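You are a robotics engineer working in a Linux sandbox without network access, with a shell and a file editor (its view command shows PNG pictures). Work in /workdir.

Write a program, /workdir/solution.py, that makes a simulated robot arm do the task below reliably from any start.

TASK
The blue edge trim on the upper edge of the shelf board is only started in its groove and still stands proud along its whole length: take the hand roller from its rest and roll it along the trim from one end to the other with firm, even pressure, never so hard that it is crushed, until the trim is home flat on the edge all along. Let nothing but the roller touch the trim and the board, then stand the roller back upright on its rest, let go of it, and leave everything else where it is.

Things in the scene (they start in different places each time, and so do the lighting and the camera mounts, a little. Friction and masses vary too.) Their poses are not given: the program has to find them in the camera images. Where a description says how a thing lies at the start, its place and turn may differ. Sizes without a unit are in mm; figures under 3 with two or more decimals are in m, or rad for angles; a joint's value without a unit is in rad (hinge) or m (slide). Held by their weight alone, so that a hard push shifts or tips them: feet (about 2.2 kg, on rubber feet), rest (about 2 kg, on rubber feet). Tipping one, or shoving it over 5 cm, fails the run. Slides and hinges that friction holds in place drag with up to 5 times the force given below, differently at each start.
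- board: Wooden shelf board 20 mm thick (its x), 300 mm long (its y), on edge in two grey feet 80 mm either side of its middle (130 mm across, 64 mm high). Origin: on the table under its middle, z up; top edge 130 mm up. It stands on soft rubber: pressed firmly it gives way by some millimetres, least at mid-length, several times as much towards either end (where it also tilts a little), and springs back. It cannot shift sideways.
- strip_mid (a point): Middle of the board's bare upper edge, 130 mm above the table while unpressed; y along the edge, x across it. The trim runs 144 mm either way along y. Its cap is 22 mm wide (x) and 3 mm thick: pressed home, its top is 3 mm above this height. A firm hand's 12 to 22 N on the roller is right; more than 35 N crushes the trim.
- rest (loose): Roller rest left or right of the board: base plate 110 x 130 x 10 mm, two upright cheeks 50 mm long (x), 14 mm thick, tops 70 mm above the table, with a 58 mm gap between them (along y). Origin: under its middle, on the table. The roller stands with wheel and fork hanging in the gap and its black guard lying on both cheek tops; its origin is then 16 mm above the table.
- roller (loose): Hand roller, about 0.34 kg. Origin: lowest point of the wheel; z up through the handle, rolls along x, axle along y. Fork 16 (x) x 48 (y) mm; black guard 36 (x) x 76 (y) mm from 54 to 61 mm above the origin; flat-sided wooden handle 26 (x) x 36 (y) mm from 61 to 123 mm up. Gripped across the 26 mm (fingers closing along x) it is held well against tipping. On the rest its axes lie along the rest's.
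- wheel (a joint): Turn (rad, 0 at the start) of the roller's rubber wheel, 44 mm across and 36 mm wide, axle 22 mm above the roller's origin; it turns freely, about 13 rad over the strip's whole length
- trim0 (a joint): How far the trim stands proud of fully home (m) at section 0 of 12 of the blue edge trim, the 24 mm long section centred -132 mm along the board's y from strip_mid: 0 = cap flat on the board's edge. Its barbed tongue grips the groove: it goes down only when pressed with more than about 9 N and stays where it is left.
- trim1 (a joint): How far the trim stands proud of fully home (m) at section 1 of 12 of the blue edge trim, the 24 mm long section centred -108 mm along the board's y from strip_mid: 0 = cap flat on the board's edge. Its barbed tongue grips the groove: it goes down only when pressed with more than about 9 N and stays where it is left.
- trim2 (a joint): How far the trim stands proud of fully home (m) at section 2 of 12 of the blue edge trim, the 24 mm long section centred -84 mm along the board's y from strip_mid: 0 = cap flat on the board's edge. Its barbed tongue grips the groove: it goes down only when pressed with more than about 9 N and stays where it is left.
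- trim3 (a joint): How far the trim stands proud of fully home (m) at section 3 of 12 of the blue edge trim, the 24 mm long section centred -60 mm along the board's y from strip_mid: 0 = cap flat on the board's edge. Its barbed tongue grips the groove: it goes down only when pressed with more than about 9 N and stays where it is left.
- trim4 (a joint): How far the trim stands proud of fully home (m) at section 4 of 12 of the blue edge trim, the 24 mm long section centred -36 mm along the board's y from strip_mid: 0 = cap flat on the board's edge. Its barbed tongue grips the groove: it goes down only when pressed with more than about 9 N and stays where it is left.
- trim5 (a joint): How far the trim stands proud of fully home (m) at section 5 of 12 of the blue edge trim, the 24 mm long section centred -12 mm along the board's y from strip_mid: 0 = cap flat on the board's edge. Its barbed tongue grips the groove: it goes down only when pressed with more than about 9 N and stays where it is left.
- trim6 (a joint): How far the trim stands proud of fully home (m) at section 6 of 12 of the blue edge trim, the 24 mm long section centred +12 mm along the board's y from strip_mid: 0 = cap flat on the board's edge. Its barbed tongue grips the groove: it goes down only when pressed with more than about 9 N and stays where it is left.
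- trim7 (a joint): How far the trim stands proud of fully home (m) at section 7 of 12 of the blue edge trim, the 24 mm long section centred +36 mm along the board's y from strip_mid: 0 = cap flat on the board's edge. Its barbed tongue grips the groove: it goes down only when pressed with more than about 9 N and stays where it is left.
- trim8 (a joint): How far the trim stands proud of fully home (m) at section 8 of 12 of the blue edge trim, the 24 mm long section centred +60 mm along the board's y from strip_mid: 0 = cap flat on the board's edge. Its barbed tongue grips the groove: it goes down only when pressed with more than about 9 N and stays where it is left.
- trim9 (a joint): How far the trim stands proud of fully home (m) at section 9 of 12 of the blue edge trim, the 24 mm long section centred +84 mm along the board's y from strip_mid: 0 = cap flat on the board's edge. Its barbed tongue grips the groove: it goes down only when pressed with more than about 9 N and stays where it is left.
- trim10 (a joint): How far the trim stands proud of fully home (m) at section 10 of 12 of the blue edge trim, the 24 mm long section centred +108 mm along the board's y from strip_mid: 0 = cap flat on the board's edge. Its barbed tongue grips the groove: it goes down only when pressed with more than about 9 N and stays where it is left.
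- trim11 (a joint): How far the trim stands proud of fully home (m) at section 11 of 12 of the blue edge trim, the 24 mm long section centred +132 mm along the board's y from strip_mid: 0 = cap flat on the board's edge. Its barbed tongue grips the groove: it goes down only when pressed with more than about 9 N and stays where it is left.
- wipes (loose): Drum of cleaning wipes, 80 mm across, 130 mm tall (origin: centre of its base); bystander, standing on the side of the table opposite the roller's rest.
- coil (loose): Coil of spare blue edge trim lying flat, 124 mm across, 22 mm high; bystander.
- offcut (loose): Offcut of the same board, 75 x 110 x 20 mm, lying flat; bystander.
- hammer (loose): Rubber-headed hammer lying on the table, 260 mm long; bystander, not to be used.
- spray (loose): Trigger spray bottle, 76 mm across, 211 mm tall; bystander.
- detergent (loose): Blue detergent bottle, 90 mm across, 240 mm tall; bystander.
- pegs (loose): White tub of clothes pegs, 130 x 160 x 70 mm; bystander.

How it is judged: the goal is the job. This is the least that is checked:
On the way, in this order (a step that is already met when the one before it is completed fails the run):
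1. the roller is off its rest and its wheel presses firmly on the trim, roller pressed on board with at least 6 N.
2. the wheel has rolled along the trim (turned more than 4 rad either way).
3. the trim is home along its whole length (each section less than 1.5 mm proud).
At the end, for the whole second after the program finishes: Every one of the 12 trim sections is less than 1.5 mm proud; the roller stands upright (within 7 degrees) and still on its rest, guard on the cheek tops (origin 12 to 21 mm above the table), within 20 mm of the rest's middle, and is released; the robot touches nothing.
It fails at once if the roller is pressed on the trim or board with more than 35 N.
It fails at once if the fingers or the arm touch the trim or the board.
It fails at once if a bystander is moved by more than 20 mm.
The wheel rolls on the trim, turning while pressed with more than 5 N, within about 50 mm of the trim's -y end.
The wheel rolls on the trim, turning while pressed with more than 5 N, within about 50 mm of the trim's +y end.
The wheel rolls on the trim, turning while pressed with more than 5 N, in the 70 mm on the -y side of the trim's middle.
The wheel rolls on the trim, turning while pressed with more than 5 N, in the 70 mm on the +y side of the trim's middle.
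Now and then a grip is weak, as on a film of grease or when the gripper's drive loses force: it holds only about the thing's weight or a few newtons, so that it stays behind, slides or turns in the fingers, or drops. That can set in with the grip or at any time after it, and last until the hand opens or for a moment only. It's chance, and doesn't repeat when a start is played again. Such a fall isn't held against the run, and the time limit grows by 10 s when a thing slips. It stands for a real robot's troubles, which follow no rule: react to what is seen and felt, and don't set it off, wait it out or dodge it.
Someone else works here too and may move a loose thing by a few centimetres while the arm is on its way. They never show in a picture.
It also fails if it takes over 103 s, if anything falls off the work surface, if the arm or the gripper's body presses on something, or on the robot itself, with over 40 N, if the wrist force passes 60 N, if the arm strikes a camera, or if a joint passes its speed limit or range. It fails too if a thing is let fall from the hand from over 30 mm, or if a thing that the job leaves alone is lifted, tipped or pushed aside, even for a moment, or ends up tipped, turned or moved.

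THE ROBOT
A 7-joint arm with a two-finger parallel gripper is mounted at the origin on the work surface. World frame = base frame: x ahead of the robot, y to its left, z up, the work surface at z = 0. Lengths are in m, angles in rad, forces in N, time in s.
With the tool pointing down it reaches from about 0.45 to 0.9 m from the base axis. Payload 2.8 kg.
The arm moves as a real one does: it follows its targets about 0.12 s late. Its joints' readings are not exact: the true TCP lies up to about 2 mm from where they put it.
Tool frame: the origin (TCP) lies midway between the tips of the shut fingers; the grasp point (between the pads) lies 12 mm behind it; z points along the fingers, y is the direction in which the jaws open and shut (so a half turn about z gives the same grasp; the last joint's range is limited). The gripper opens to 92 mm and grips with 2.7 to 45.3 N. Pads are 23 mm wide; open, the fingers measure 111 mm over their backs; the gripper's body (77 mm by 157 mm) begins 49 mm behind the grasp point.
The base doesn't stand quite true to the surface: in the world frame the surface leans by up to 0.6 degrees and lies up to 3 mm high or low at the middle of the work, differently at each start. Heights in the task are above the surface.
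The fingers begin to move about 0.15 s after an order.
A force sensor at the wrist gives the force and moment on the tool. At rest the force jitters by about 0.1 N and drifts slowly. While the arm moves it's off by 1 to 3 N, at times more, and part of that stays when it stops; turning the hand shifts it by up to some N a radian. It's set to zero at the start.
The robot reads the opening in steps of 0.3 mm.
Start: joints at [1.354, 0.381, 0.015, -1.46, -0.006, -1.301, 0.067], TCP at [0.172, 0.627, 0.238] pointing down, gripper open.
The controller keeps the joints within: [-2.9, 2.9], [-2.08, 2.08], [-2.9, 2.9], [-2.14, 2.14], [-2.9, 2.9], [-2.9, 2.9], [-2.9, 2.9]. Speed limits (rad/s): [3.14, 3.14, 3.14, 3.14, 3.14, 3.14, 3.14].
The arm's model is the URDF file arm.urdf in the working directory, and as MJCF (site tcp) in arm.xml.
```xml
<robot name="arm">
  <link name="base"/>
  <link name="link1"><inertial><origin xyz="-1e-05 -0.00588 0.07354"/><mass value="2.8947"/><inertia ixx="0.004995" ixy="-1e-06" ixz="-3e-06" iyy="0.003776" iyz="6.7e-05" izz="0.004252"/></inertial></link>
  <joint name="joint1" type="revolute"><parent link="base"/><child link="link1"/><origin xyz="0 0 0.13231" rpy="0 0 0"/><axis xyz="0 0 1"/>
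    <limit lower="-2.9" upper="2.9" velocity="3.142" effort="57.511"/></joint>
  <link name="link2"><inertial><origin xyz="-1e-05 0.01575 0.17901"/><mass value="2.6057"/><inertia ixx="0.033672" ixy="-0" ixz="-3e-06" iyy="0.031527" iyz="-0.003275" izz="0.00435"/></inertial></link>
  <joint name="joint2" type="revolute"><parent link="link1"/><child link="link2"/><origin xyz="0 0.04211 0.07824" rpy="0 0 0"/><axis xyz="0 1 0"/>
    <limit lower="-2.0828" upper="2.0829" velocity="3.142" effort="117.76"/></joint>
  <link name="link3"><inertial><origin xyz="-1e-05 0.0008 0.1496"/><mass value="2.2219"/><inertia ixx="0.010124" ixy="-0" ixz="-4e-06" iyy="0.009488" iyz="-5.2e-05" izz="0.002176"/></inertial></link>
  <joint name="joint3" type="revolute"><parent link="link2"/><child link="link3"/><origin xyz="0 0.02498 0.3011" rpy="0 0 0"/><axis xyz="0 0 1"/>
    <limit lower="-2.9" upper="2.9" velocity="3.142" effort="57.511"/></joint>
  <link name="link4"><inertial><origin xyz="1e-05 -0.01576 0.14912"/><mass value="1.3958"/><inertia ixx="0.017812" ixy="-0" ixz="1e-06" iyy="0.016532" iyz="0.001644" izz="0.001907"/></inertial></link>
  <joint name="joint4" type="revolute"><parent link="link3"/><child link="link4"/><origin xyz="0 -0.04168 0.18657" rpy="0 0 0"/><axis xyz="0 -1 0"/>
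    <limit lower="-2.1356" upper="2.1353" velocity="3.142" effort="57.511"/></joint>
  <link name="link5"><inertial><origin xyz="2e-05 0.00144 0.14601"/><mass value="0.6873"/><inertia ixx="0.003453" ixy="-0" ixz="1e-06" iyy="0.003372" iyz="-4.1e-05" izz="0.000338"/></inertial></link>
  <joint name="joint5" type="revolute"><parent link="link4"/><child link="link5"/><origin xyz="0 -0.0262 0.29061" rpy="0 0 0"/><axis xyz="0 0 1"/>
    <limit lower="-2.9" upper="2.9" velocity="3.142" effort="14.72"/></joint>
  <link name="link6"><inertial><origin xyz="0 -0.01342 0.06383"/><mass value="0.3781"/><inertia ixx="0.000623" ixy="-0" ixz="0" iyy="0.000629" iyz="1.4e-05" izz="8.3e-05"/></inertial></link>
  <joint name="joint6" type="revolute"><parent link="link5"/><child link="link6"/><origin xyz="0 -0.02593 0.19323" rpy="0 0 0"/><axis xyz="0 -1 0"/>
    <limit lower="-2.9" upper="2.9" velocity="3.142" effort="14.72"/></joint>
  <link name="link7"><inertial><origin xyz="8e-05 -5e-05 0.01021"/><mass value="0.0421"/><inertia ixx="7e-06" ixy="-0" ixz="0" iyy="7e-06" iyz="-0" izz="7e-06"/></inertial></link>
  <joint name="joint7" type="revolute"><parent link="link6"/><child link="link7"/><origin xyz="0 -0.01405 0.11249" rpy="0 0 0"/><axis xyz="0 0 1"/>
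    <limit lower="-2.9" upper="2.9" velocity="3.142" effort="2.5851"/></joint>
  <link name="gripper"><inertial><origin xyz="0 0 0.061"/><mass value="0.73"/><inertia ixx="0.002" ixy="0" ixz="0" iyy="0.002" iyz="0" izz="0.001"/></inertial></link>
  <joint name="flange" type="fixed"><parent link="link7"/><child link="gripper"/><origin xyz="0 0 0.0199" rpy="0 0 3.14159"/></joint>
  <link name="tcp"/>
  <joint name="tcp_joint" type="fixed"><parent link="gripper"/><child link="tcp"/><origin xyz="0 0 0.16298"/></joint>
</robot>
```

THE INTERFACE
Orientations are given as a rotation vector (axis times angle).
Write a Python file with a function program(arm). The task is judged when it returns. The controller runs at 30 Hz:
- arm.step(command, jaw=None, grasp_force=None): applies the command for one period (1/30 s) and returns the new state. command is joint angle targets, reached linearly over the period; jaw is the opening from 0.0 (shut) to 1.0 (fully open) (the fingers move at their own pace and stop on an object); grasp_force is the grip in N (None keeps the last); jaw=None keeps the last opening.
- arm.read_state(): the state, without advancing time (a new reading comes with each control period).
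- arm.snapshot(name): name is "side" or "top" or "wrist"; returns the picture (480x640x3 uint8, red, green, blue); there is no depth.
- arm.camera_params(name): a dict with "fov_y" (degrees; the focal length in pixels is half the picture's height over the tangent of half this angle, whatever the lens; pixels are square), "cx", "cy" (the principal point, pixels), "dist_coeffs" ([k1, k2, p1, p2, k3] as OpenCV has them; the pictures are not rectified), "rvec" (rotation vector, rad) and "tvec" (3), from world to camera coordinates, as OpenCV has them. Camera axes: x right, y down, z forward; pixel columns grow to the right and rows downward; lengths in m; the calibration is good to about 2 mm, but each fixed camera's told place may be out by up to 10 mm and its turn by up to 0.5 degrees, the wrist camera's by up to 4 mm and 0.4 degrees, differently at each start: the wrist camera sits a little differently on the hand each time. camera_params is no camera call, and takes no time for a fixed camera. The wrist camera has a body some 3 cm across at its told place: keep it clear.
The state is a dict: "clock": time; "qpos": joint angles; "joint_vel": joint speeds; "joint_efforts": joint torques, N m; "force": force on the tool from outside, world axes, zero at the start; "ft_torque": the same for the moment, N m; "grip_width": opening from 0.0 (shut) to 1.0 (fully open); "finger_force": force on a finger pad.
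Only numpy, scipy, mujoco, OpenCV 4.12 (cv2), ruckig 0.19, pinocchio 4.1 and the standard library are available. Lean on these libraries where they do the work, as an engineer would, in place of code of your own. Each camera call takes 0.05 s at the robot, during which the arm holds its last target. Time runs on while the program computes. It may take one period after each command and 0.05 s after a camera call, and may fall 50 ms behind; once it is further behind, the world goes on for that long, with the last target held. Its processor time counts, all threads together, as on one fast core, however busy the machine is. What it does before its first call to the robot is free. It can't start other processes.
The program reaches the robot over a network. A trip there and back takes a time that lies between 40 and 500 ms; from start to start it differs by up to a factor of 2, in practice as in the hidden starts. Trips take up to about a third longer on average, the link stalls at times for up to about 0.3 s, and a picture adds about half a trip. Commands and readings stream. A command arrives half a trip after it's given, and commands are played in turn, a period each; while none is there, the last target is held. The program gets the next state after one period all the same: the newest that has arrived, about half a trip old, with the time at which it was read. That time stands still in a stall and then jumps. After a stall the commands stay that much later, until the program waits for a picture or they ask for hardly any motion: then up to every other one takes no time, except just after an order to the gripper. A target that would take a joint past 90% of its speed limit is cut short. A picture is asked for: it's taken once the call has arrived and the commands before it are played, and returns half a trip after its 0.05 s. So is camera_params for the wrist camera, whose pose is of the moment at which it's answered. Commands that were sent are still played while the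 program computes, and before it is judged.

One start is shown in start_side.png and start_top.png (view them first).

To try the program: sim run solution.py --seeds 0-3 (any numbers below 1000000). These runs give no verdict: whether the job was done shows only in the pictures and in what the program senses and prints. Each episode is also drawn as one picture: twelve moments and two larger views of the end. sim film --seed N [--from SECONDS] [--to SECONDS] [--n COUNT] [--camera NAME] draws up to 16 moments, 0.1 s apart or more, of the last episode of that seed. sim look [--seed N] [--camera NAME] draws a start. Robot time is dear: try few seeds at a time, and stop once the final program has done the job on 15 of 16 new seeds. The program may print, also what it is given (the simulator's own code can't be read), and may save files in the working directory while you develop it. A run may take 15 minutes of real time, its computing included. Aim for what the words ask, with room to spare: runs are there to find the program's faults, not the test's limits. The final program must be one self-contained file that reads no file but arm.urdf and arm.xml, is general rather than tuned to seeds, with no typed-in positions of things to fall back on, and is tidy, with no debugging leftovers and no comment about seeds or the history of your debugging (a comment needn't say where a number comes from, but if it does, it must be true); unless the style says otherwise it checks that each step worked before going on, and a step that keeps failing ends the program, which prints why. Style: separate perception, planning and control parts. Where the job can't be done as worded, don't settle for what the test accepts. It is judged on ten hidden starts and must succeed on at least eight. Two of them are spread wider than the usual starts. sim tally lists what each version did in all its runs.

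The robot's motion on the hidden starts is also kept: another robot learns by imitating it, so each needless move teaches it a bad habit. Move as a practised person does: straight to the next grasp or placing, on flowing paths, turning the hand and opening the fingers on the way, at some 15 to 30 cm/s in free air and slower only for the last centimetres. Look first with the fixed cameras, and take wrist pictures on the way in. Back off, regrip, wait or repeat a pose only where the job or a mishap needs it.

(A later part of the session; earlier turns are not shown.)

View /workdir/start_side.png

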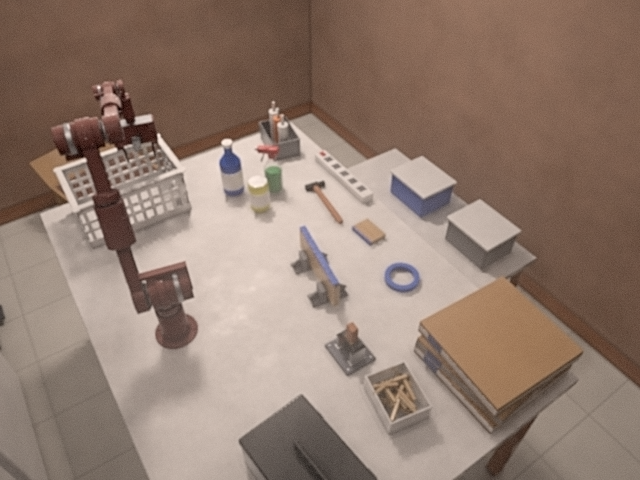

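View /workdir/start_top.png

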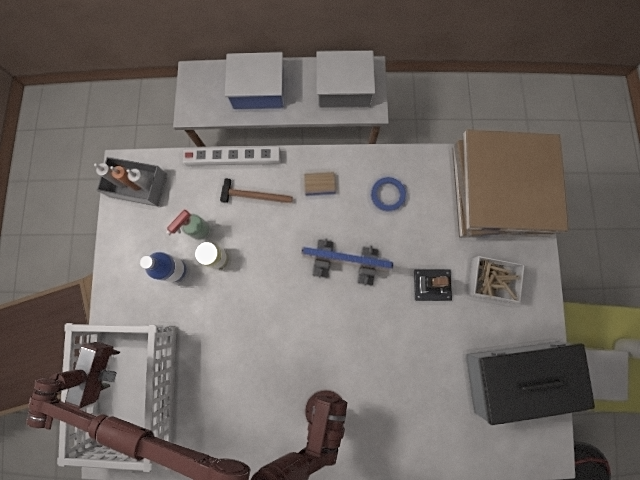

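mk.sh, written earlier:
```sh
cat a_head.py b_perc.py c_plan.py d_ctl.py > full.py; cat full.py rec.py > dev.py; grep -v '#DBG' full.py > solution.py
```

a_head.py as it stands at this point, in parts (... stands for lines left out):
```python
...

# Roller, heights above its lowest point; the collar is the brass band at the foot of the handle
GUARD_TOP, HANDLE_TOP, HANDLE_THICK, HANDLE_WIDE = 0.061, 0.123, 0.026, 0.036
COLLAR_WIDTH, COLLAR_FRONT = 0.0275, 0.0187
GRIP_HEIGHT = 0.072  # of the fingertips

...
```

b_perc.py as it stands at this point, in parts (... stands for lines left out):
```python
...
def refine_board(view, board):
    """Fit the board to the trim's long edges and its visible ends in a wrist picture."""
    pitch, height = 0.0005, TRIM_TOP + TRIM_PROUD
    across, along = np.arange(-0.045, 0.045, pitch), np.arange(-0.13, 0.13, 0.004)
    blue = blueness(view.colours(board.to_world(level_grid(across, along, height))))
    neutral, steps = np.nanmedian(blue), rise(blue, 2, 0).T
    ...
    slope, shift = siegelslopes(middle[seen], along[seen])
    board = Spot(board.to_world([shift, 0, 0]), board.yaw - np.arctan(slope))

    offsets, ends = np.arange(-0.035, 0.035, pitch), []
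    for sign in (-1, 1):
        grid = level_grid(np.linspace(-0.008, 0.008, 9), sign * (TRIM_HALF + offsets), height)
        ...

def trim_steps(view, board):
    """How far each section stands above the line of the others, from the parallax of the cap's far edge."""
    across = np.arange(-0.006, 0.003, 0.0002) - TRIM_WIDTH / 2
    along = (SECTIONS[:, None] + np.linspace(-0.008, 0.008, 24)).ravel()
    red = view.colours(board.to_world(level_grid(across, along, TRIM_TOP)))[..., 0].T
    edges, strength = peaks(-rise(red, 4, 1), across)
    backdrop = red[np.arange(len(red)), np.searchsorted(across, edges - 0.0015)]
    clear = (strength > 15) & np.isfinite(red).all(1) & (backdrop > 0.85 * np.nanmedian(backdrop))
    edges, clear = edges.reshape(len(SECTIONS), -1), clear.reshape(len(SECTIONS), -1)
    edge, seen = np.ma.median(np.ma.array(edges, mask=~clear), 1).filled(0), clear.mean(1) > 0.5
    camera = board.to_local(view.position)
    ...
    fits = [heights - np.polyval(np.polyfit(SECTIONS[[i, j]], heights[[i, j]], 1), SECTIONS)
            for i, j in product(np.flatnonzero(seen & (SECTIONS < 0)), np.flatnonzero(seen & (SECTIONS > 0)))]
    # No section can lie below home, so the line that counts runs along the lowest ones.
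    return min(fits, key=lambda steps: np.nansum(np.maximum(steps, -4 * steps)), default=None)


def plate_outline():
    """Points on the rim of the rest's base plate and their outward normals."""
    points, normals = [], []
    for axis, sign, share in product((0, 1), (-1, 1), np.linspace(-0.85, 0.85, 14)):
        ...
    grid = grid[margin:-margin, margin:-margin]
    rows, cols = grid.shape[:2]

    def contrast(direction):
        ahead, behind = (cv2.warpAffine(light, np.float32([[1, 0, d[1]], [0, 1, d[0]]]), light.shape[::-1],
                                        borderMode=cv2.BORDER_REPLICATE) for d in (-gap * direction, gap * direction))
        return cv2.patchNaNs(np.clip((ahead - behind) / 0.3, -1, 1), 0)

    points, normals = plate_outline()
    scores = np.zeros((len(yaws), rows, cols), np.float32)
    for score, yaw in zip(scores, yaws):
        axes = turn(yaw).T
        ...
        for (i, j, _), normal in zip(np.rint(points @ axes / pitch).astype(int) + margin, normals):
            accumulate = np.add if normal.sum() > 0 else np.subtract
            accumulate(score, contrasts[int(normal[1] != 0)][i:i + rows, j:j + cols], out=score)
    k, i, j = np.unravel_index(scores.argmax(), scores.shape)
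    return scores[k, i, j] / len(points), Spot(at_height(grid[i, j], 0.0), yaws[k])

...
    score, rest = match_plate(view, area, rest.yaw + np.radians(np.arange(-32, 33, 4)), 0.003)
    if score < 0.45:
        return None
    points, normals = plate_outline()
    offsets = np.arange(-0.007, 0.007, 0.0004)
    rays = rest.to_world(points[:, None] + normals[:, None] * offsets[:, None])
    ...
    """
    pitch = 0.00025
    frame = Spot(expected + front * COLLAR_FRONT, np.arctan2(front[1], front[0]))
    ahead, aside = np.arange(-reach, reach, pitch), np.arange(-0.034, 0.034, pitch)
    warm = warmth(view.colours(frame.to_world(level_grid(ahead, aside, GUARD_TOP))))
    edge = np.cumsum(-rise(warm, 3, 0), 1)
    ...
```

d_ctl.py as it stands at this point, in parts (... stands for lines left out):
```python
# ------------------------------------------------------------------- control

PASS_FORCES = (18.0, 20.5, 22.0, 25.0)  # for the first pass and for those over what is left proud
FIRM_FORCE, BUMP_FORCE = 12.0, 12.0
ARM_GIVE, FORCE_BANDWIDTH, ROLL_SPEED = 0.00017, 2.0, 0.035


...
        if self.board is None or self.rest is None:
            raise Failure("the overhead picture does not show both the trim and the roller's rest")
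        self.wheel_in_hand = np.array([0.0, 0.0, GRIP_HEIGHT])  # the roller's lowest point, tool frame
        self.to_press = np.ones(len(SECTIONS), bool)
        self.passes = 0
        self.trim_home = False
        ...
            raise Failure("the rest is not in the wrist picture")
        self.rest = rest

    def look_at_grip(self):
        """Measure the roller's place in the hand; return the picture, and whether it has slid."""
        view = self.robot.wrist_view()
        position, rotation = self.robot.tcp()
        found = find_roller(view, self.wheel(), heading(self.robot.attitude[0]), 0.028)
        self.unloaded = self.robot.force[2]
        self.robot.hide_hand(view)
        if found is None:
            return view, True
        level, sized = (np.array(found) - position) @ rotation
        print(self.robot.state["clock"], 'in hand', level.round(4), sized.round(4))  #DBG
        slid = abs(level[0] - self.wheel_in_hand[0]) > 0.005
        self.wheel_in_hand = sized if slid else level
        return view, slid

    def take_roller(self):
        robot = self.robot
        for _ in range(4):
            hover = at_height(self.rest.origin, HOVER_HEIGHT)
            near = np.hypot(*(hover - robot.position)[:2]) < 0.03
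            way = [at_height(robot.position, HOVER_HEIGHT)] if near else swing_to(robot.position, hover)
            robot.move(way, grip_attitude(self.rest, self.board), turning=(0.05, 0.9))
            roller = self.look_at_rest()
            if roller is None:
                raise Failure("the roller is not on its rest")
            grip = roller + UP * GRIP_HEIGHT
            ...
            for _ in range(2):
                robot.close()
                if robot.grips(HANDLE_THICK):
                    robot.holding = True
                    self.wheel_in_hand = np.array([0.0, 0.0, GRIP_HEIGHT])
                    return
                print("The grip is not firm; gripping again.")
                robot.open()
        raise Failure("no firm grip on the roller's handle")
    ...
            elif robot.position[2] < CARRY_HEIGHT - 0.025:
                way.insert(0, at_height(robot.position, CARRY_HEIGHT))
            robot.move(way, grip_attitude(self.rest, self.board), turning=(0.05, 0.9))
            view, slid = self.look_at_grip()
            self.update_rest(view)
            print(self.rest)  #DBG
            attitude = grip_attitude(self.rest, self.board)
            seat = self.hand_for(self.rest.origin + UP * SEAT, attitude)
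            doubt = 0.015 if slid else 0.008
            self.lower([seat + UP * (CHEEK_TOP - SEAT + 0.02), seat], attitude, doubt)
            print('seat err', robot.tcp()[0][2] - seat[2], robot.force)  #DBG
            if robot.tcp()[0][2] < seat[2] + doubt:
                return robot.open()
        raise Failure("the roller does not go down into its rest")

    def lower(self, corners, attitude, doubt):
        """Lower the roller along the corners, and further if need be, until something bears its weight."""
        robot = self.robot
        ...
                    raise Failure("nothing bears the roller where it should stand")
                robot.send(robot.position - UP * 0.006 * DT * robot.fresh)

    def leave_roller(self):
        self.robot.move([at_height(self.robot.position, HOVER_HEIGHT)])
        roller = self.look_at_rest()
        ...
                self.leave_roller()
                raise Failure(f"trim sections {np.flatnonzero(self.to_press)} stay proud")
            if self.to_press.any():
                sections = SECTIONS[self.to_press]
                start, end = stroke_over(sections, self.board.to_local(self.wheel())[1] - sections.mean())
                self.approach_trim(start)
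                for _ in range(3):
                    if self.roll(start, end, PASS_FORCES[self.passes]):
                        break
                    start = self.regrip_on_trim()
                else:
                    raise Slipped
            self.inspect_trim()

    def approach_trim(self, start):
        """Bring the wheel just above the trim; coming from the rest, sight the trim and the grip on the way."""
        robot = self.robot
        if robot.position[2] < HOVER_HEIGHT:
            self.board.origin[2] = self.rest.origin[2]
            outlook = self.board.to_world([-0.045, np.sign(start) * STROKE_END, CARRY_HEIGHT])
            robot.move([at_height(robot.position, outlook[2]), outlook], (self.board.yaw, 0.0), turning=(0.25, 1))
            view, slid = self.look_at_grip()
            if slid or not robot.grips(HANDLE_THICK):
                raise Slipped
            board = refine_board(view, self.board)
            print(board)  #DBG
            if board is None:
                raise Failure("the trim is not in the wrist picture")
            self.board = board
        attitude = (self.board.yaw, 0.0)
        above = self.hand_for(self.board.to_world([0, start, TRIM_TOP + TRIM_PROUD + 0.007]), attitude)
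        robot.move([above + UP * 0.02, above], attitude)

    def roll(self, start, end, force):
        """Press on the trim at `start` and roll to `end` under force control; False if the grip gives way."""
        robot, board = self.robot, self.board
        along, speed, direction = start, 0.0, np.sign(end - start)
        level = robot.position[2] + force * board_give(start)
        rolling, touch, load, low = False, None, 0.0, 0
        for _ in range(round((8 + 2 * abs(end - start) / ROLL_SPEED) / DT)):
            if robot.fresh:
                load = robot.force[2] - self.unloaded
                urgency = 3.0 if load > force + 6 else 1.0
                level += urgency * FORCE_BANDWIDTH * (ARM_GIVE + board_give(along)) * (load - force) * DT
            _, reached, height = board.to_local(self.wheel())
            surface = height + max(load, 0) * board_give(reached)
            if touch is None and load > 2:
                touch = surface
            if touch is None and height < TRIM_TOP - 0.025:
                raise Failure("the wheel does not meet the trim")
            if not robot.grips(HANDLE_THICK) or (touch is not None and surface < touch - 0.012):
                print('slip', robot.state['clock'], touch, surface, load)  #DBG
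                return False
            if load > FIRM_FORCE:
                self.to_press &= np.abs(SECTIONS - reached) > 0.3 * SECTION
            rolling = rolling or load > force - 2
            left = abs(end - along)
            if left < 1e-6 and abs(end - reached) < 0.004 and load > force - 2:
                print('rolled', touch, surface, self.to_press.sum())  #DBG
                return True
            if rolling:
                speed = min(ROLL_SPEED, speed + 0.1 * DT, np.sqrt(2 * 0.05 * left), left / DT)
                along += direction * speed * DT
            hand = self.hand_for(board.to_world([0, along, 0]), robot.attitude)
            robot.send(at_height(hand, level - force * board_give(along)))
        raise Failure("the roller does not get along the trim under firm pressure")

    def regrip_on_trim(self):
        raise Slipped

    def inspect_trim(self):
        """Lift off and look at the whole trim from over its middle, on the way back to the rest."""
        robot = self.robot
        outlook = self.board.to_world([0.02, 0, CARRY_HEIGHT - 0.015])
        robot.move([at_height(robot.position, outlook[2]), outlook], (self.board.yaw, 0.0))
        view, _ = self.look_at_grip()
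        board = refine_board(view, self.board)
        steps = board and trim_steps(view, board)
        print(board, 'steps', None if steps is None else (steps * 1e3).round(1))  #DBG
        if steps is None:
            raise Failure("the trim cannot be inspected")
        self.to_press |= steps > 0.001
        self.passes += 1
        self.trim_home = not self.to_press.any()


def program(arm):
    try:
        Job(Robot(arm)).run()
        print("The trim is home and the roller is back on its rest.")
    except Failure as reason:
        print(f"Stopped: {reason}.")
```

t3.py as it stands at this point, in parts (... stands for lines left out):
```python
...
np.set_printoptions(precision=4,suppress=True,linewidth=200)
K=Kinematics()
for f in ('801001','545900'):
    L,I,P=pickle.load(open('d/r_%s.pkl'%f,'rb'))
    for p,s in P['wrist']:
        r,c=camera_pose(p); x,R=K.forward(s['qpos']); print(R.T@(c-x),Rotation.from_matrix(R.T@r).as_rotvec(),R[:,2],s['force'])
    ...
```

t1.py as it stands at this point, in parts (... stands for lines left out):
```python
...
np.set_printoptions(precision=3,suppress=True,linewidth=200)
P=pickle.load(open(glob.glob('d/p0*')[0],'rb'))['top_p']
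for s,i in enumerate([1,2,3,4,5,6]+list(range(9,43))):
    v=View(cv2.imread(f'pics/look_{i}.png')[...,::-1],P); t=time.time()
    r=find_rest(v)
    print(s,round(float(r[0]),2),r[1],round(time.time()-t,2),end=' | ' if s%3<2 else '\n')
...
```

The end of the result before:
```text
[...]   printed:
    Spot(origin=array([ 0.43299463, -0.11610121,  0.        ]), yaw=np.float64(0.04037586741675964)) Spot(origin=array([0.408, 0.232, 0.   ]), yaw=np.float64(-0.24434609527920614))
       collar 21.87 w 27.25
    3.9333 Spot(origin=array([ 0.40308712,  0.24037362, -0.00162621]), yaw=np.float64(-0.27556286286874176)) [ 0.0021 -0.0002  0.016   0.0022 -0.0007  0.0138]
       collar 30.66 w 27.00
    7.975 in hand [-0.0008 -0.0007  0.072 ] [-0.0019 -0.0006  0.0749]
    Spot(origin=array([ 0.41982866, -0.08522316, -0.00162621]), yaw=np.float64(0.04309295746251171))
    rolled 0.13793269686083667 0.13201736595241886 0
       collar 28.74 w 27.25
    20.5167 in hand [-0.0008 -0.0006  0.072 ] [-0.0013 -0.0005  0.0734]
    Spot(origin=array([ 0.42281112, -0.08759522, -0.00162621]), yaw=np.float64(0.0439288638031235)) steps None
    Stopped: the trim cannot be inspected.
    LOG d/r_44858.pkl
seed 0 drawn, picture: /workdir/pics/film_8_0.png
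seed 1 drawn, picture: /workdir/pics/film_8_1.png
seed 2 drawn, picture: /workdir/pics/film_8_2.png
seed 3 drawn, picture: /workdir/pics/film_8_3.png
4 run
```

```bash
cd /workdir; python3 show.py 865391; cp m.png m0.png; python3 show.py 870151 8 27; cp p.png p2.png; cp m.png m2.png;  python3 show.py 241675 7 24; python3 -c "
import cv2,numpy as np
cv2.imwrite('m.png',np.vstack([cv2.imread('m0.png'),cv2.imread('m2.png')]))"
```

View /workdir/m.png

View /workdir/p.png

View /workdir/p2.png

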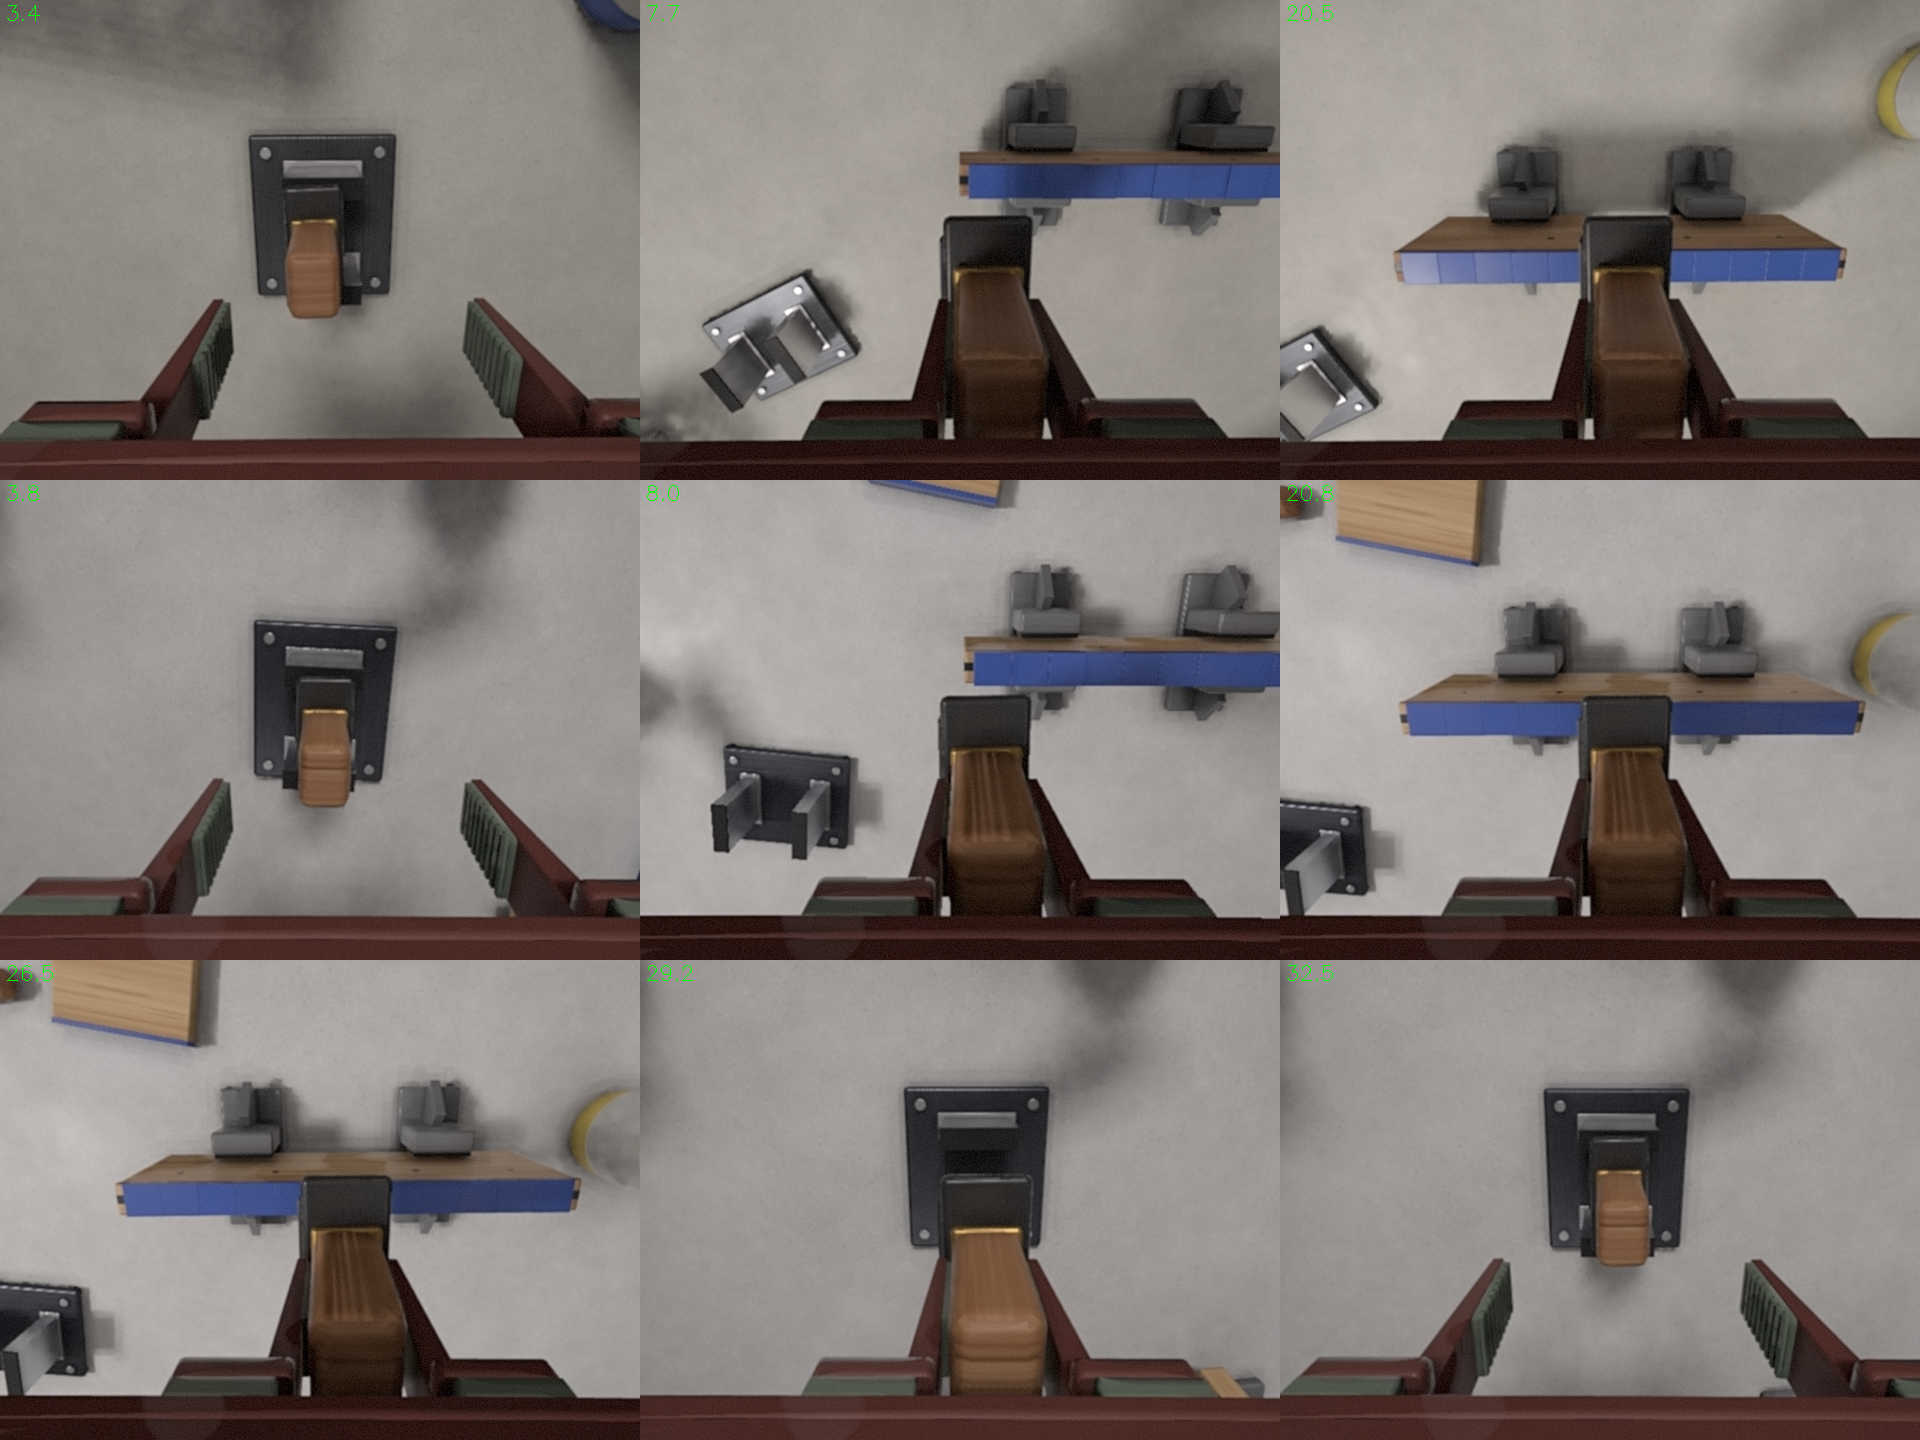

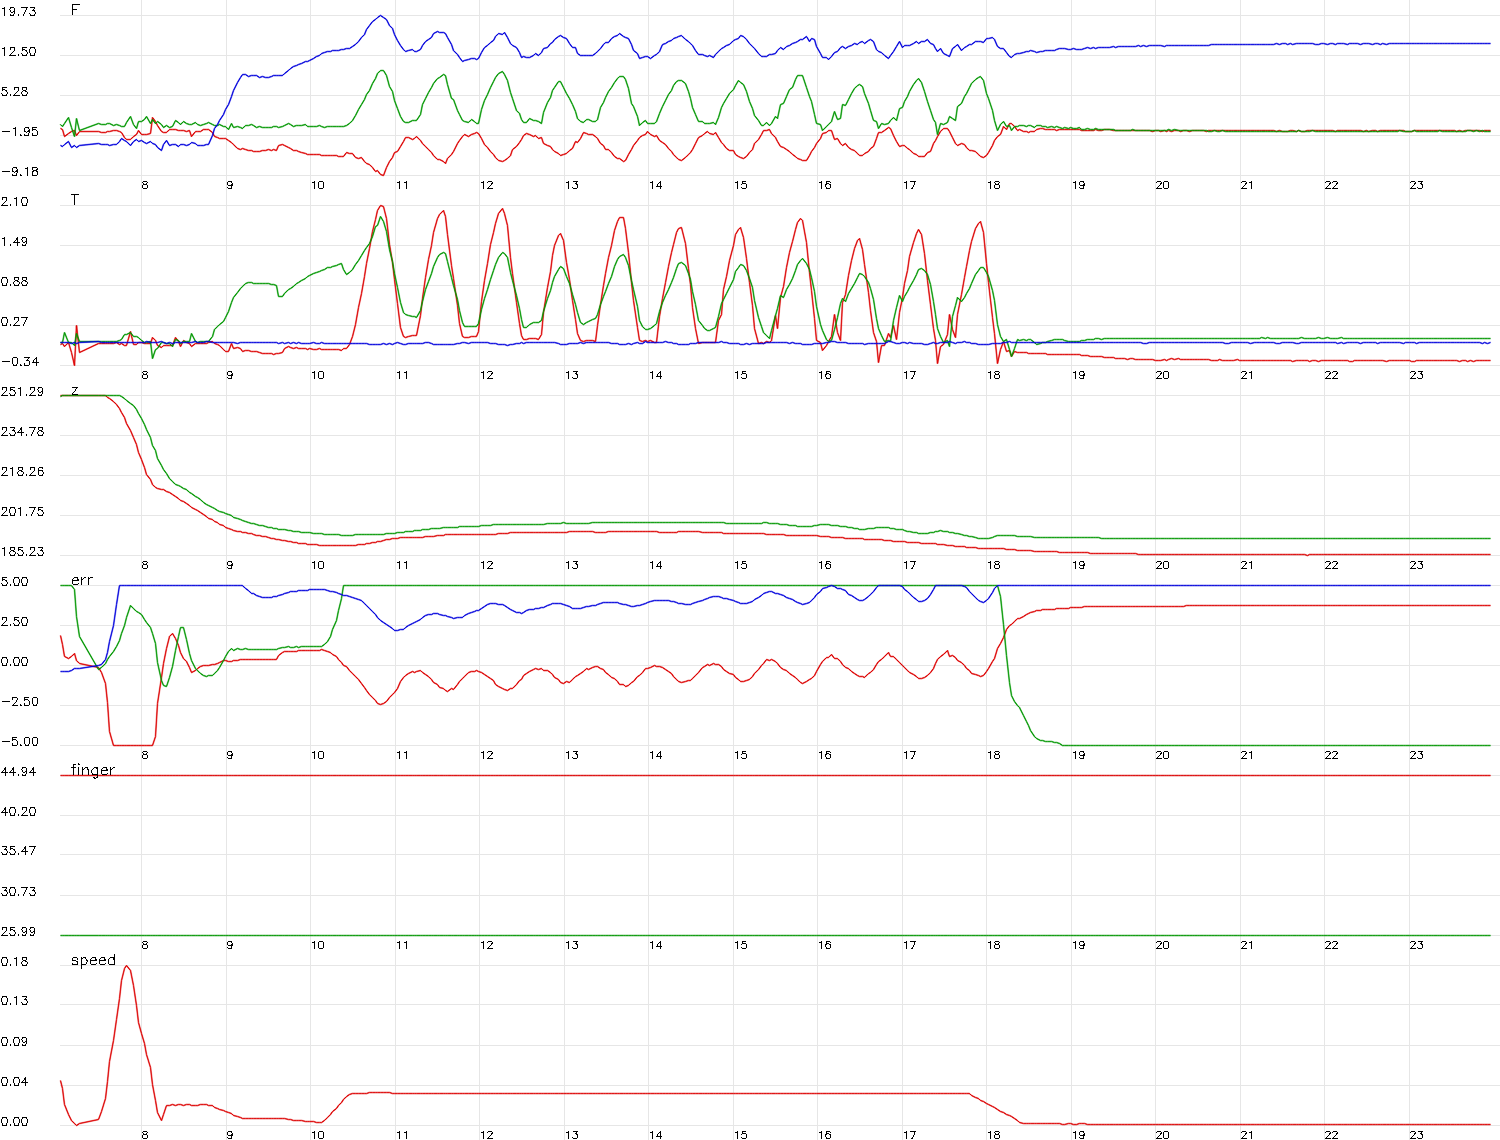

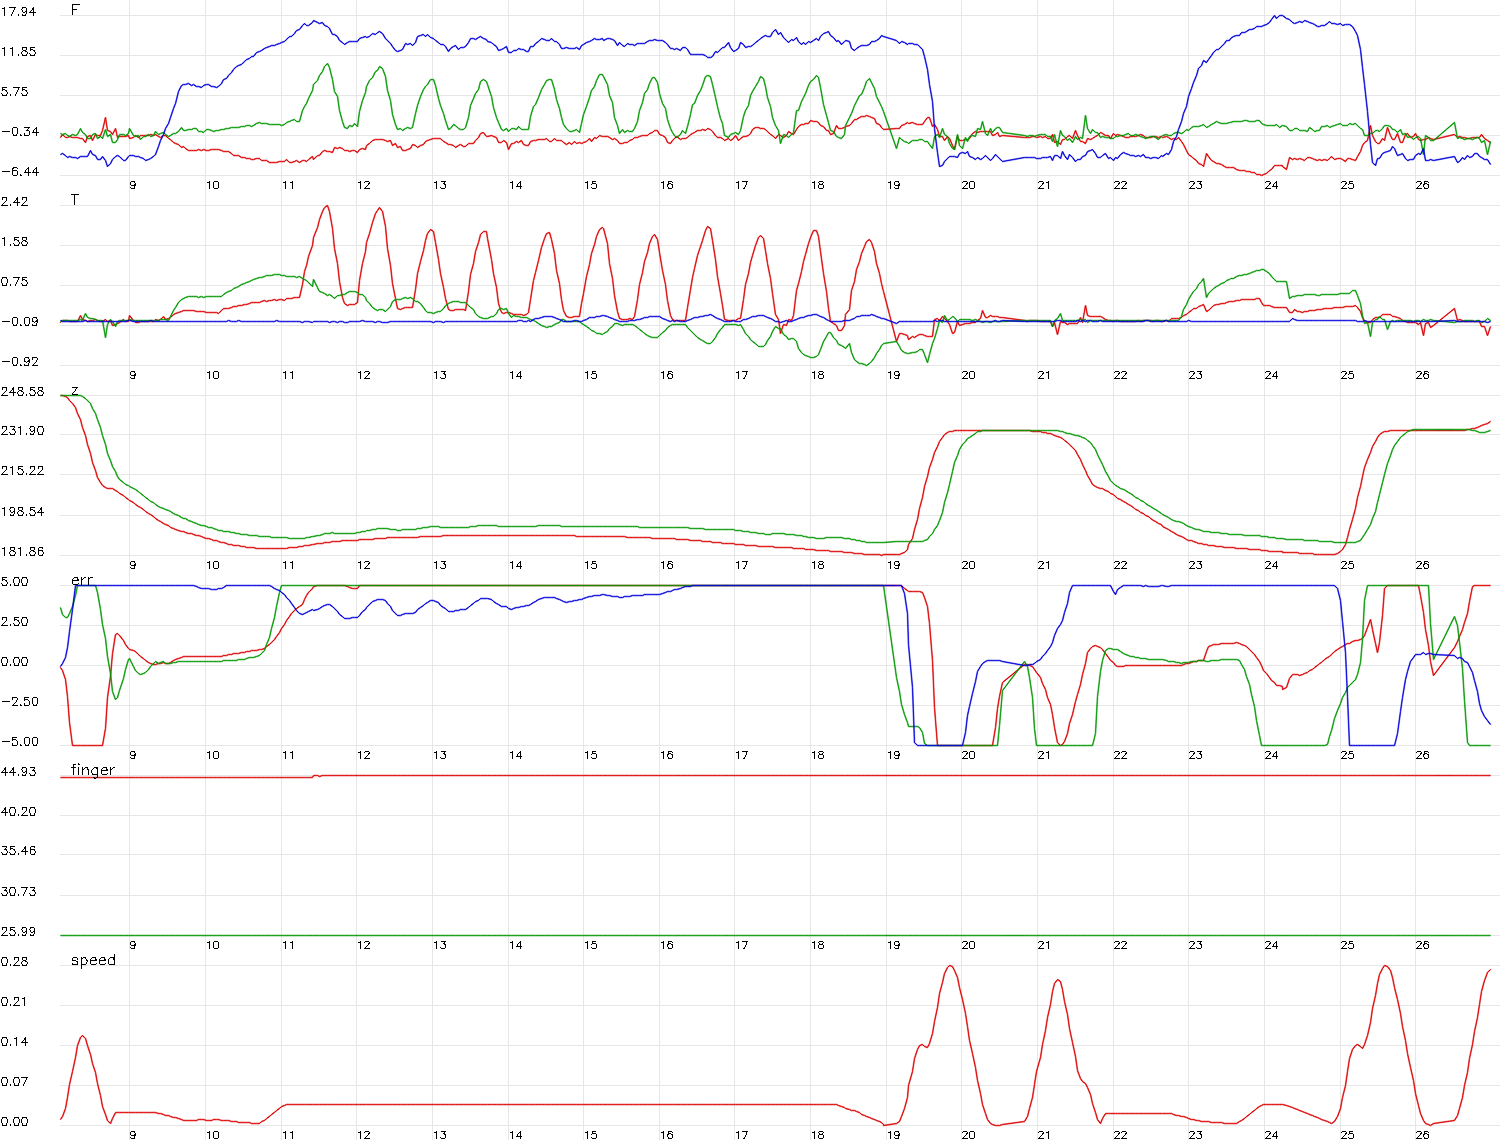

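```bash
cd /workdir; cat > ed.py <<'E'
def sub(f,*pairs):
    s=open(f).read()
    for a,b in zip(pairs[::2],pairs[1::2]):
        if isinstance(a,tuple):
            i=s.index(a[0]); j=s.index(a[1],i); s=s[:i]+b+s[j:]
        else:
            assert s.count(a)==1,(s.count(a),a); s=s.replace(a,b)
    open(f,'w').write(s)
E
python3 - <<'E'
from ed import sub
sub('a_head.py','0.0275, 0.0187','0.028, 0.0185')
sub('b_perc.py',
"np.arange(-0.045, 0.045, pitch), np.arange(-0.13","np.arange(-0.075, 0.075, pitch), np.arange(-0.13",
"np.arange(-0.035, 0.035, pitch), []","np.arange(-0.06, 0.06, pitch), []",
("    red = view.colours","    edges, clear = edges.re"),
'''    colours = view.colours(board.to_world(level_grid(across, along, TRIM_TOP))).swapaxes(0, 1)
    edges, strength = peaks(np.linalg.norm(rise(colours, 4, 1), axis=-1), across)
    backdrop = colours[np.arange(len(along)), np.searchsorted(across, edges - 0.0015)].mean(-1)
    clear = (strength > 15) & np.isfinite(colours).all((1, 2)) & (backdrop > 0.85 * np.nanmedian(backdrop))
''',
"np.arange(-0.006, 0.003, 0.0002)","np.arange(-0.007, 0.003, 0.0002)",
("    def contrast(direction)","    points, normals = plate_outline()\n    scores"),
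'''    def light_at(offset):
        shift = np.float32([[1, 0, -offset[1]], [0, 1, -offset[0]]])
        return cv2.warpAffine(light, shift, light.shape[::-1], borderMode=cv2.BORDER_REPLICATE)

    def contrasts(direction):
        # Glare can make the plate as bright as the table, but its rim stays dark.
        ahead, behind = light_at(gap * direction), light_at(-gap * direction)
        return [cv2.patchNaNs(np.clip((outside - np.minimum(inside, light)) / 0.3, -1, 1), 0)
                for outside, inside in ((behind, ahead), (ahead, behind))]

''',
("    points, normals = plate_outline()\n    scores","    k, i, j = np.unr"),
'''    points, _ = plate_outline()
    scores = np.zeros((len(yaws), rows, cols), np.float32)
    for score, yaw in zip(scores, yaws):
        axes = turn(yaw).T
        sides = np.split(np.rint(points @ axes / pitch).astype(int) + margin, 4)
        for side, contrast in zip(sides, contrasts(axes[0]) + contrasts(axes[1])):
            for i, j, _ in side:
                score += contrast[i:i + rows, j:j + cols]
''',
"and their outward normals.","and their outward normals, in sides -x, +x, -y, +y.",
"np.arange(-0.034, 0.034, pitch)","np.arange(-0.04, 0.04, pitch)")
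sub('d_ctl.py',
"(18.0, 20.5, 22.0, 25.0)","(17.0, 19.0, 21.0, 22.0, 22.0)",
("    def look_at_grip","    def take_roller"),
'''    def look_at_grip(self):
        """Measure the roller's place in the hand; return the picture and how far the roller has shifted."""
        robot, before = self.robot, self.wheel_in_hand
        view = robot.wrist_view()
        position, rotation = robot.tcp()
        found = find_roller(view, self.wheel(), heading(robot.attitude[0]), 0.028)
        robot.hide_hand(view)
        if found is None:
            return view, np.inf
        level, sized = (np.array(found) - position) @ rotation
        self.wheel_in_hand = level
        if abs(level[0] - before[0]) > (0.002 if self.grip_seen else 0.004):
            sight = level + [COLLAR_FRONT, 0, -GUARD_TOP] - robot.mount[0]
            slid = level + sight * (before[0] - level[0]) / sight[0]
            self.wheel_in_hand = slid if abs(slid[2] - sized[2]) < 0.015 else sized
        self.grip_seen = True
        print(robot.state["clock"], 'in hand', level.round(4), sized.round(4), self.wheel_in_hand.round(4))  #DBG
        return view, np.linalg.norm((self.wheel_in_hand - before)[::2])

    def note_new_grip(self):
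        self.robot.holding, self.grip_seen = True, False
        self.wheel_in_hand = np.array([0.0, self.wheel_in_hand[1], GRIP_HEIGHT])

''',
"""                    robot.holding = True
                    self.wheel_in_hand = np.array([0.0, 0.0, GRIP_HEIGHT])
                    return
""","""                    return self.note_new_grip()
""",
"        self.to_press = np.ones","        self.grip_seen = False\n        self.to_press = np.ones",
"""            view, slid = self.look_at_grip()
            self.update_rest(view)
""","""            view, shift = self.look_at_grip()
            self.unloaded = robot.force[2]
            self.update_rest(view)
""",
"0.015 if slid else 0.008","0.018 if shift > 0.005 else 0.008",
("                sections = SECTIONS[self.to_press]","    def approach_trim"),
'''                sections = SECTIONS[self.to_press]
                start, end = stroke_over(sections, self.board.to_local(self.wheel())[1] - sections.mean())
                self.approach_trim(start)
                self.roll_with_regrips(start, end)
            self.inspect_trim()

    def roll_with_regrips(self, start, end):
        """Roll to the end, or until the wheel loses the trim; a grip that gives way is renewed on the spot."""
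        for _ in range(3):
            if self.roll(start, end, PASS_FORCES[self.passes]):
                return
            if self.robot.grips(HANDLE_THICK):
                _, shift = self.look_at_grip()
                if shift < 0.004:
                    print("The wheel has lost the trim; looking again.")
                    return
                if shift > 0.035 or abs(self.wheel_in_hand[0]) > 0.007:
                    raise Slipped
            start = self.regrip_on_trim()
        raise Slipped

''',
"""            view, slid = self.look_at_grip()
            if slid or not robot.grips(HANDLE_THICK):
                raise Slipped
            board = refine_board(view, self.board)
            print(board)  #DBG
            if board is None:
                raise Failure("the trim is not in the wrist picture")
            self.board = board
""","""            self.look_at_trim()
        if self.grip_spoilt:
            raise Slipped
""",
"    def approach_trim",'''    def look_at_trim(self):
        """Update the grip, the force zero and the board's place with the roller hanging free; return the picture."""
        view, shift = self.look_at_grip()
        aside, _, below = self.wheel_in_hand
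        self.grip_spoilt = np.isinf(shift) or abs(aside) > 0.008 or below > GRIP_HEIGHT + 0.02
        self.unloaded = self.robot.force[2]
        board = refine_board(view, self.board)
        print(board)  #DBG
        if board is None:
            raise Failure("the trim is not in the wrist picture")
        self.board = board
        return view

    def approach_trim''',
"        self.grip_seen = False\n        self.to","        self.grip_seen = self.grip_spoilt = False\n        self.to",
("    def roll(self","def program"),
'''    def roll(self, start, end, force):
        """Press on the trim at `start` and roll to `end` under force control.

        Returns False early if the grip weakens or the hand sinks further than trim and board can give.
        """
        robot, board = self.robot, self.board
        along, speed, direction = start, 0.0, np.sign(end - start)
        level = robot.position[2] + force * board_give(start)
        rolling, touch, load = False, None, 0.0
        for _ in range(round((8 + 2 * abs(end - start) / ROLL_SPEED) / DT)):
            if robot.fresh:
                load = robot.force[2] - self.unloaded
                urgency = 2.0 if load > force + 6 else 1.0
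                level += urgency * FORCE_BANDWIDTH * (ARM_GIVE + board_give(along)) * (load - force) * DT
            _, reached, height = board.to_local(self.wheel())
            surface = height + max(load, 0) * board_give(reached)
            if touch is None and load > 2:
                touch = surface
            if not robot.grips(HANDLE_THICK) or surface < (touch or TRIM_TOP) - 0.012:
                print('slip', robot.state['clock'], touch, surface, load)  #DBG
                return False
            if rolling and load > FIRM_FORCE:
                self.to_press &= np.abs(SECTIONS - reached) > 0.25 * SECTION
            rolling = rolling or load > force - 2
            if rolling:
                # The arm springs forward once the last section is down, so the stroke ends that much early.
                if direction * (end - reached) < SPRING_AHEAD:
                    print('rolled', touch, surface, self.to_press.sum())  #DBG
                    return True
                left = max(direction * (end - along) - SPRING_AHEAD, 0.0003)
                speed = min(ROLL_SPEED, speed + 2 * ROLL_RAMP * DT, np.sqrt(2 * ROLL_RAMP * left))
                along += direction * speed * DT
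            if direction * (along - reached) > 0.04:
                break
            hand = self.hand_for(board.to_world([0, along, 0]), robot.attitude)
            robot.send(at_height(hand, level - force * board_give(along)))
        raise Failure("the roller does not get along the trim under firm pressure")

    def regrip_on_trim(self):
        """Stand the roller on the trim, caged by barely open fingers, and grip anew; return where it stands."""
        print("The grip gave way; renewing it with the roller standing on the trim.")
        robot = self.robot
        self.feel_down(robot.position[2] - 0.025)
        along = np.clip(self.board.to_local(self.wheel())[1], -STROKE_END, STROKE_END)
        wheel = self.board.to_world([0, along, TRIM_TOP + TRIM_PROUD / 2])
        grip = at_height(self.hand_for(wheel, robot.attitude), wheel[2] + GRIP_HEIGHT)
        robot.try_move([at_height(grip, robot.tcp()[0][2])])
        robot.open(HANDLE_THICK + 0.005)
        robot.try_move([grip])
        robot.close()
        self.note_new_grip()
        if not robot.grips(HANDLE_THICK):
            raise Slipped
        return along

    def inspect_trim(self):
        """Lift off and look at the whole trim from over its middle, on the way back to the rest.

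        The sections that the roller hides count as home if they were rolled firmly and the board stayed put.
        """
        robot, before = self.robot, self.board
        outlook = before.to_world([0.02, 0, CARRY_HEIGHT - 0.015])
        slant = 0.12 * np.sign(grip_attitude(self.rest, before)[0] - before.yaw)  # edges cross the pixel rows
        robot.move([at_height(robot.position, outlook[2]), outlook], (before.yaw + slant, 0.0), turning=(0.3, 1))
        view = self.look_at_trim()
        steps = trim_steps(view, self.board)
        print('steps', (steps * 1e3).round(1))  #DBG
        moved = np.linalg.norm(self.board.origin - before.origin) > 0.01
        self.to_press |= (steps > 0.001) | (np.isnan(steps) & moved)
        self.passes += 1
        self.trim_home = not self.to_press.any()


''',
("    def lower(self","    def leave_roller"),
'''    def load(self):
        """Upward force on the roller from whatever it stands on."""
        return self.robot.force[2] - self.unloaded

    def feel_down(self, lowest):
        """Lower the hand slowly until something bears the roller's weight."""
        robot = self.robot
        while self.load() < 2.0:
            if robot.position[2] < lowest:
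                raise Failure("nothing bears the roller where it should stand")
            robot.send(robot.position - UP * 0.008 * DT * robot.fresh)

''',
"            self.lower([seat + UP * (CHEEK_TOP - SEAT + 0.02), seat], attitude, doubt)\n",
"""            if robot.try_move([seat + UP * (CHEEK_TOP - SEAT + 0.02), seat], attitude, lambda: self.load() > 5.5,
                              speed=0.14, turning=(0, 0.4), gentle_end=doubt, radius=0.02):
                self.feel_down(seat[2] - 0.025)
""",
"                load = robot.force[2] - self.unloaded","                load = self.load()",
"ARM_GIVE, FORCE_BANDWIDTH, ROLL_SPEED = 0.00017, 2.0, 0.035","ARM_GIVE, FORCE_BANDWIDTH = 0.00017, 2.0  # m/N, rad/s\nROLL_SPEED, ROLL_RAMP, SPRING_AHEAD = 0.035, 0.05, 0.004")
sub('b_perc.py',"default=None)","default=heights * np.nan)")
E
sh mk.sh
cat > t6.py <<'E'
from full import *
import pickle,glob,time
np.set_printoptions(precision=2,suppress=True,linewidth=200)
K=Kinematics()
def load(f):
    L,I,P=pickle.load(open('d/r_%s.pkl'%f,'rb')); p,s=P['wrist'][0]; x,R=K.forward(s['qpos']); c,A=camera_pose(p); m=R.T@(c-x),R.T@A
    V=[]
    for n,im,s in I:
        x,R=K.forward(s['qpos'])
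        if n=='wrist': V.append(View(im,p,(x+R@m[0],R@m[1])))
        elif n in P: V.append(View(im,P[n][0][0]))
        V[-1].st=s
    return V
if __name__=='__main__':
  for f in (865391,870151,44858):
    V=load(f); b=find_board(V[0]); r=find_rest(V[0]); b=refine_board(V[3],b); print(trim_steps(V[3],b)*1e3, refine_rest(V[1],r).origin*1e3, (refine_rest(V[2],r) or Spot(UP,0)).origin*1e3)
  P=pickle.load(open(glob.glob('d/p0*')[0],'rb'))['top_p']
  for s,i in enumerate([1,2,3,4,5,6]+list(range(9,43))):
    v=View(cv2.imread(f'pics/look_{i}.png')[...,::-1],P); t=time.time(); Y=np.radians(np.arange(-90, 90, 4))
    a,r=match_plate(v,WORK_AREA,Y,.004); t=time.time()-t; b=find_board(v); v.hide(r.to_world(box_corners((-.07,.07),(-.08,.08),(0,.01))))
    print(s,'%.2f %.2f'%(a,match_plate(v,WORK_AREA,Y,.004)[0]),r.origin[:2],b.origin[:2],round(t,2),end=' | ' if s%3<2 else '\n')
E
python3 t6.py
```

```text
[ 0.49 -0.    0.36  0.4   0.26   nan   nan -0.45   nan  0.59 -0.    1.43] [355.01 331.94   1.7 ] [358.97 325.99   9.07]
[0.64 0.   0.27  nan  nan  nan  nan  nan  nan 0.   0.79 0.97] [417.45 264.2   -6.55] [420.37 271.34   1.62]
[ 0.53 -0.    0.47 -0.19  0.14   nan   nan  0.96  1.59  0.42 -0.    0.11] [403.01 240.26  -0.98] [405.34 237.22  -5.34]
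0 0.94 0.63 [0.36 0.36] [ 0.44 -0.03] 0.19 | 1 1.00 0.65 [0.45 0.27] [0.53 0.01] 0.2 | 2 1.00 0.69 [0.43 0.3 ] [ 0.49 -0.08] 0.2
3 1.00 0.68 [0.43 0.24] [ 0.44 -0.11] 0.19 | 4 1.00 0.66 [0.47 0.34] [0.55 0.  ] 0.19 | 5 1.00 0.67 [ 0.46 -0.33] [0.61 0.04] 0.19
6 1.00 0.71 [ 0.42 -0.32] [ 0.48 -0.01] 0.19 | 7 1.00 0.69 [0.61 0.35] [0.67 0.06] 0.19 | 8 1.00 0.72 [ 0.36 -0.33] [0.42 0.06] 0.19
9 1.00 0.74 [ 0.54 -0.28] [ 0.63 -0.  ] 0.19 | 10 1.00 0.61 [0.51 0.37] [ 0.61 -0.03] 0.19 | 11 1.00 0.85 [ 0.34 -0.42] [ 0.43 -0.11] 0.19
12 1.00 0.80 [0.6  0.38] [0.62 0.07] 0.19 | 13 0.97 0.64 [0.38 0.35] [0.45 0.03] 0.19 | 14 1.00 0.67 [ 0.43 -0.31] [ 0.53 -0.  ] 0.19
15 1.00 0.59 [ 0.39 -0.4 ] [ 0.49 -0.02] 0.19 | 16 1.00 0.69 [0.32 0.28] [ 0.44 -0.08] 0.19 | 17 1.00 0.57 [ 0.36 -0.46] [ 0.5  -0.16] 0.19
18 1.00 0.80 [ 0.54 -0.31] [0.59 0.04] 0.19 | 19 1.00 0.73 [ 0.53 -0.28] [0.63 0.08] 0.19 | 20 0.98 0.66 [ 0.46 -0.36] [ 0.54 -0.01] 0.19
21 1.00 0.63 [ 0.34 -0.38] [ 0.43 -0.06] 0.19 | 22 1.00 0.71 [ 0.44 -0.32] [ 0.52 -0.04] 0.18 | 23 1.00 0.61 [0.61 0.36] [0.67 0.04] 0.2
24 0.98 0.62 [0.52 0.29] [ 0.56 -0.08] 0.2 | 25 1.00 0.64 [0.37 0.28] [ 0.45 -0.1 ] 0.18 | 26 1.00 0.63 [ 0.48 -0.24] [0.55 0.06] 0.19
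27 1.00 0.66 [0.59 0.33] [ 0.69 -0.05] 0.19 | 28 1.00 0.69 [0.46 0.46] [0.56 0.16] 0.18 | 29 1.00 0.60 [0.37 0.31] [ 0.45 -0.01] 0.18
30 0.99 0.74 [ 0.48 -0.34] [ 0.52 -0.03] 0.18 | 31 1.00 0.80 [0.54 0.46] [0.6  0.07] 0.18 | 32 1.00 0.71 [ 0.44 -0.33] [ 0.48 -0.01] 0.18
33 1.00 0.73 [0.55 0.4 ] [0.64 0.06] 0.19 | 34 0.97 0.63 [ 0.45 -0.35] [0.51 0.  ] 0.18 | 35 0.97 0.72 [ 0.31 -0.28] [0.41 0.08] 0.18
36 1.00 0.62 [0.4 0.3] [ 0.46 -0.04] 0.18 | 37 1.00 0.69 [0.51 0.38] [0.64 0.08] 0.19 | 38 0.92 0.67 [ 0.48 -0.47] [ 0.54 -0.15] 0.18
39 1.00 0.64 [ 0.39 -0.41] [ 0.47 -0.09] 0.19 |
```

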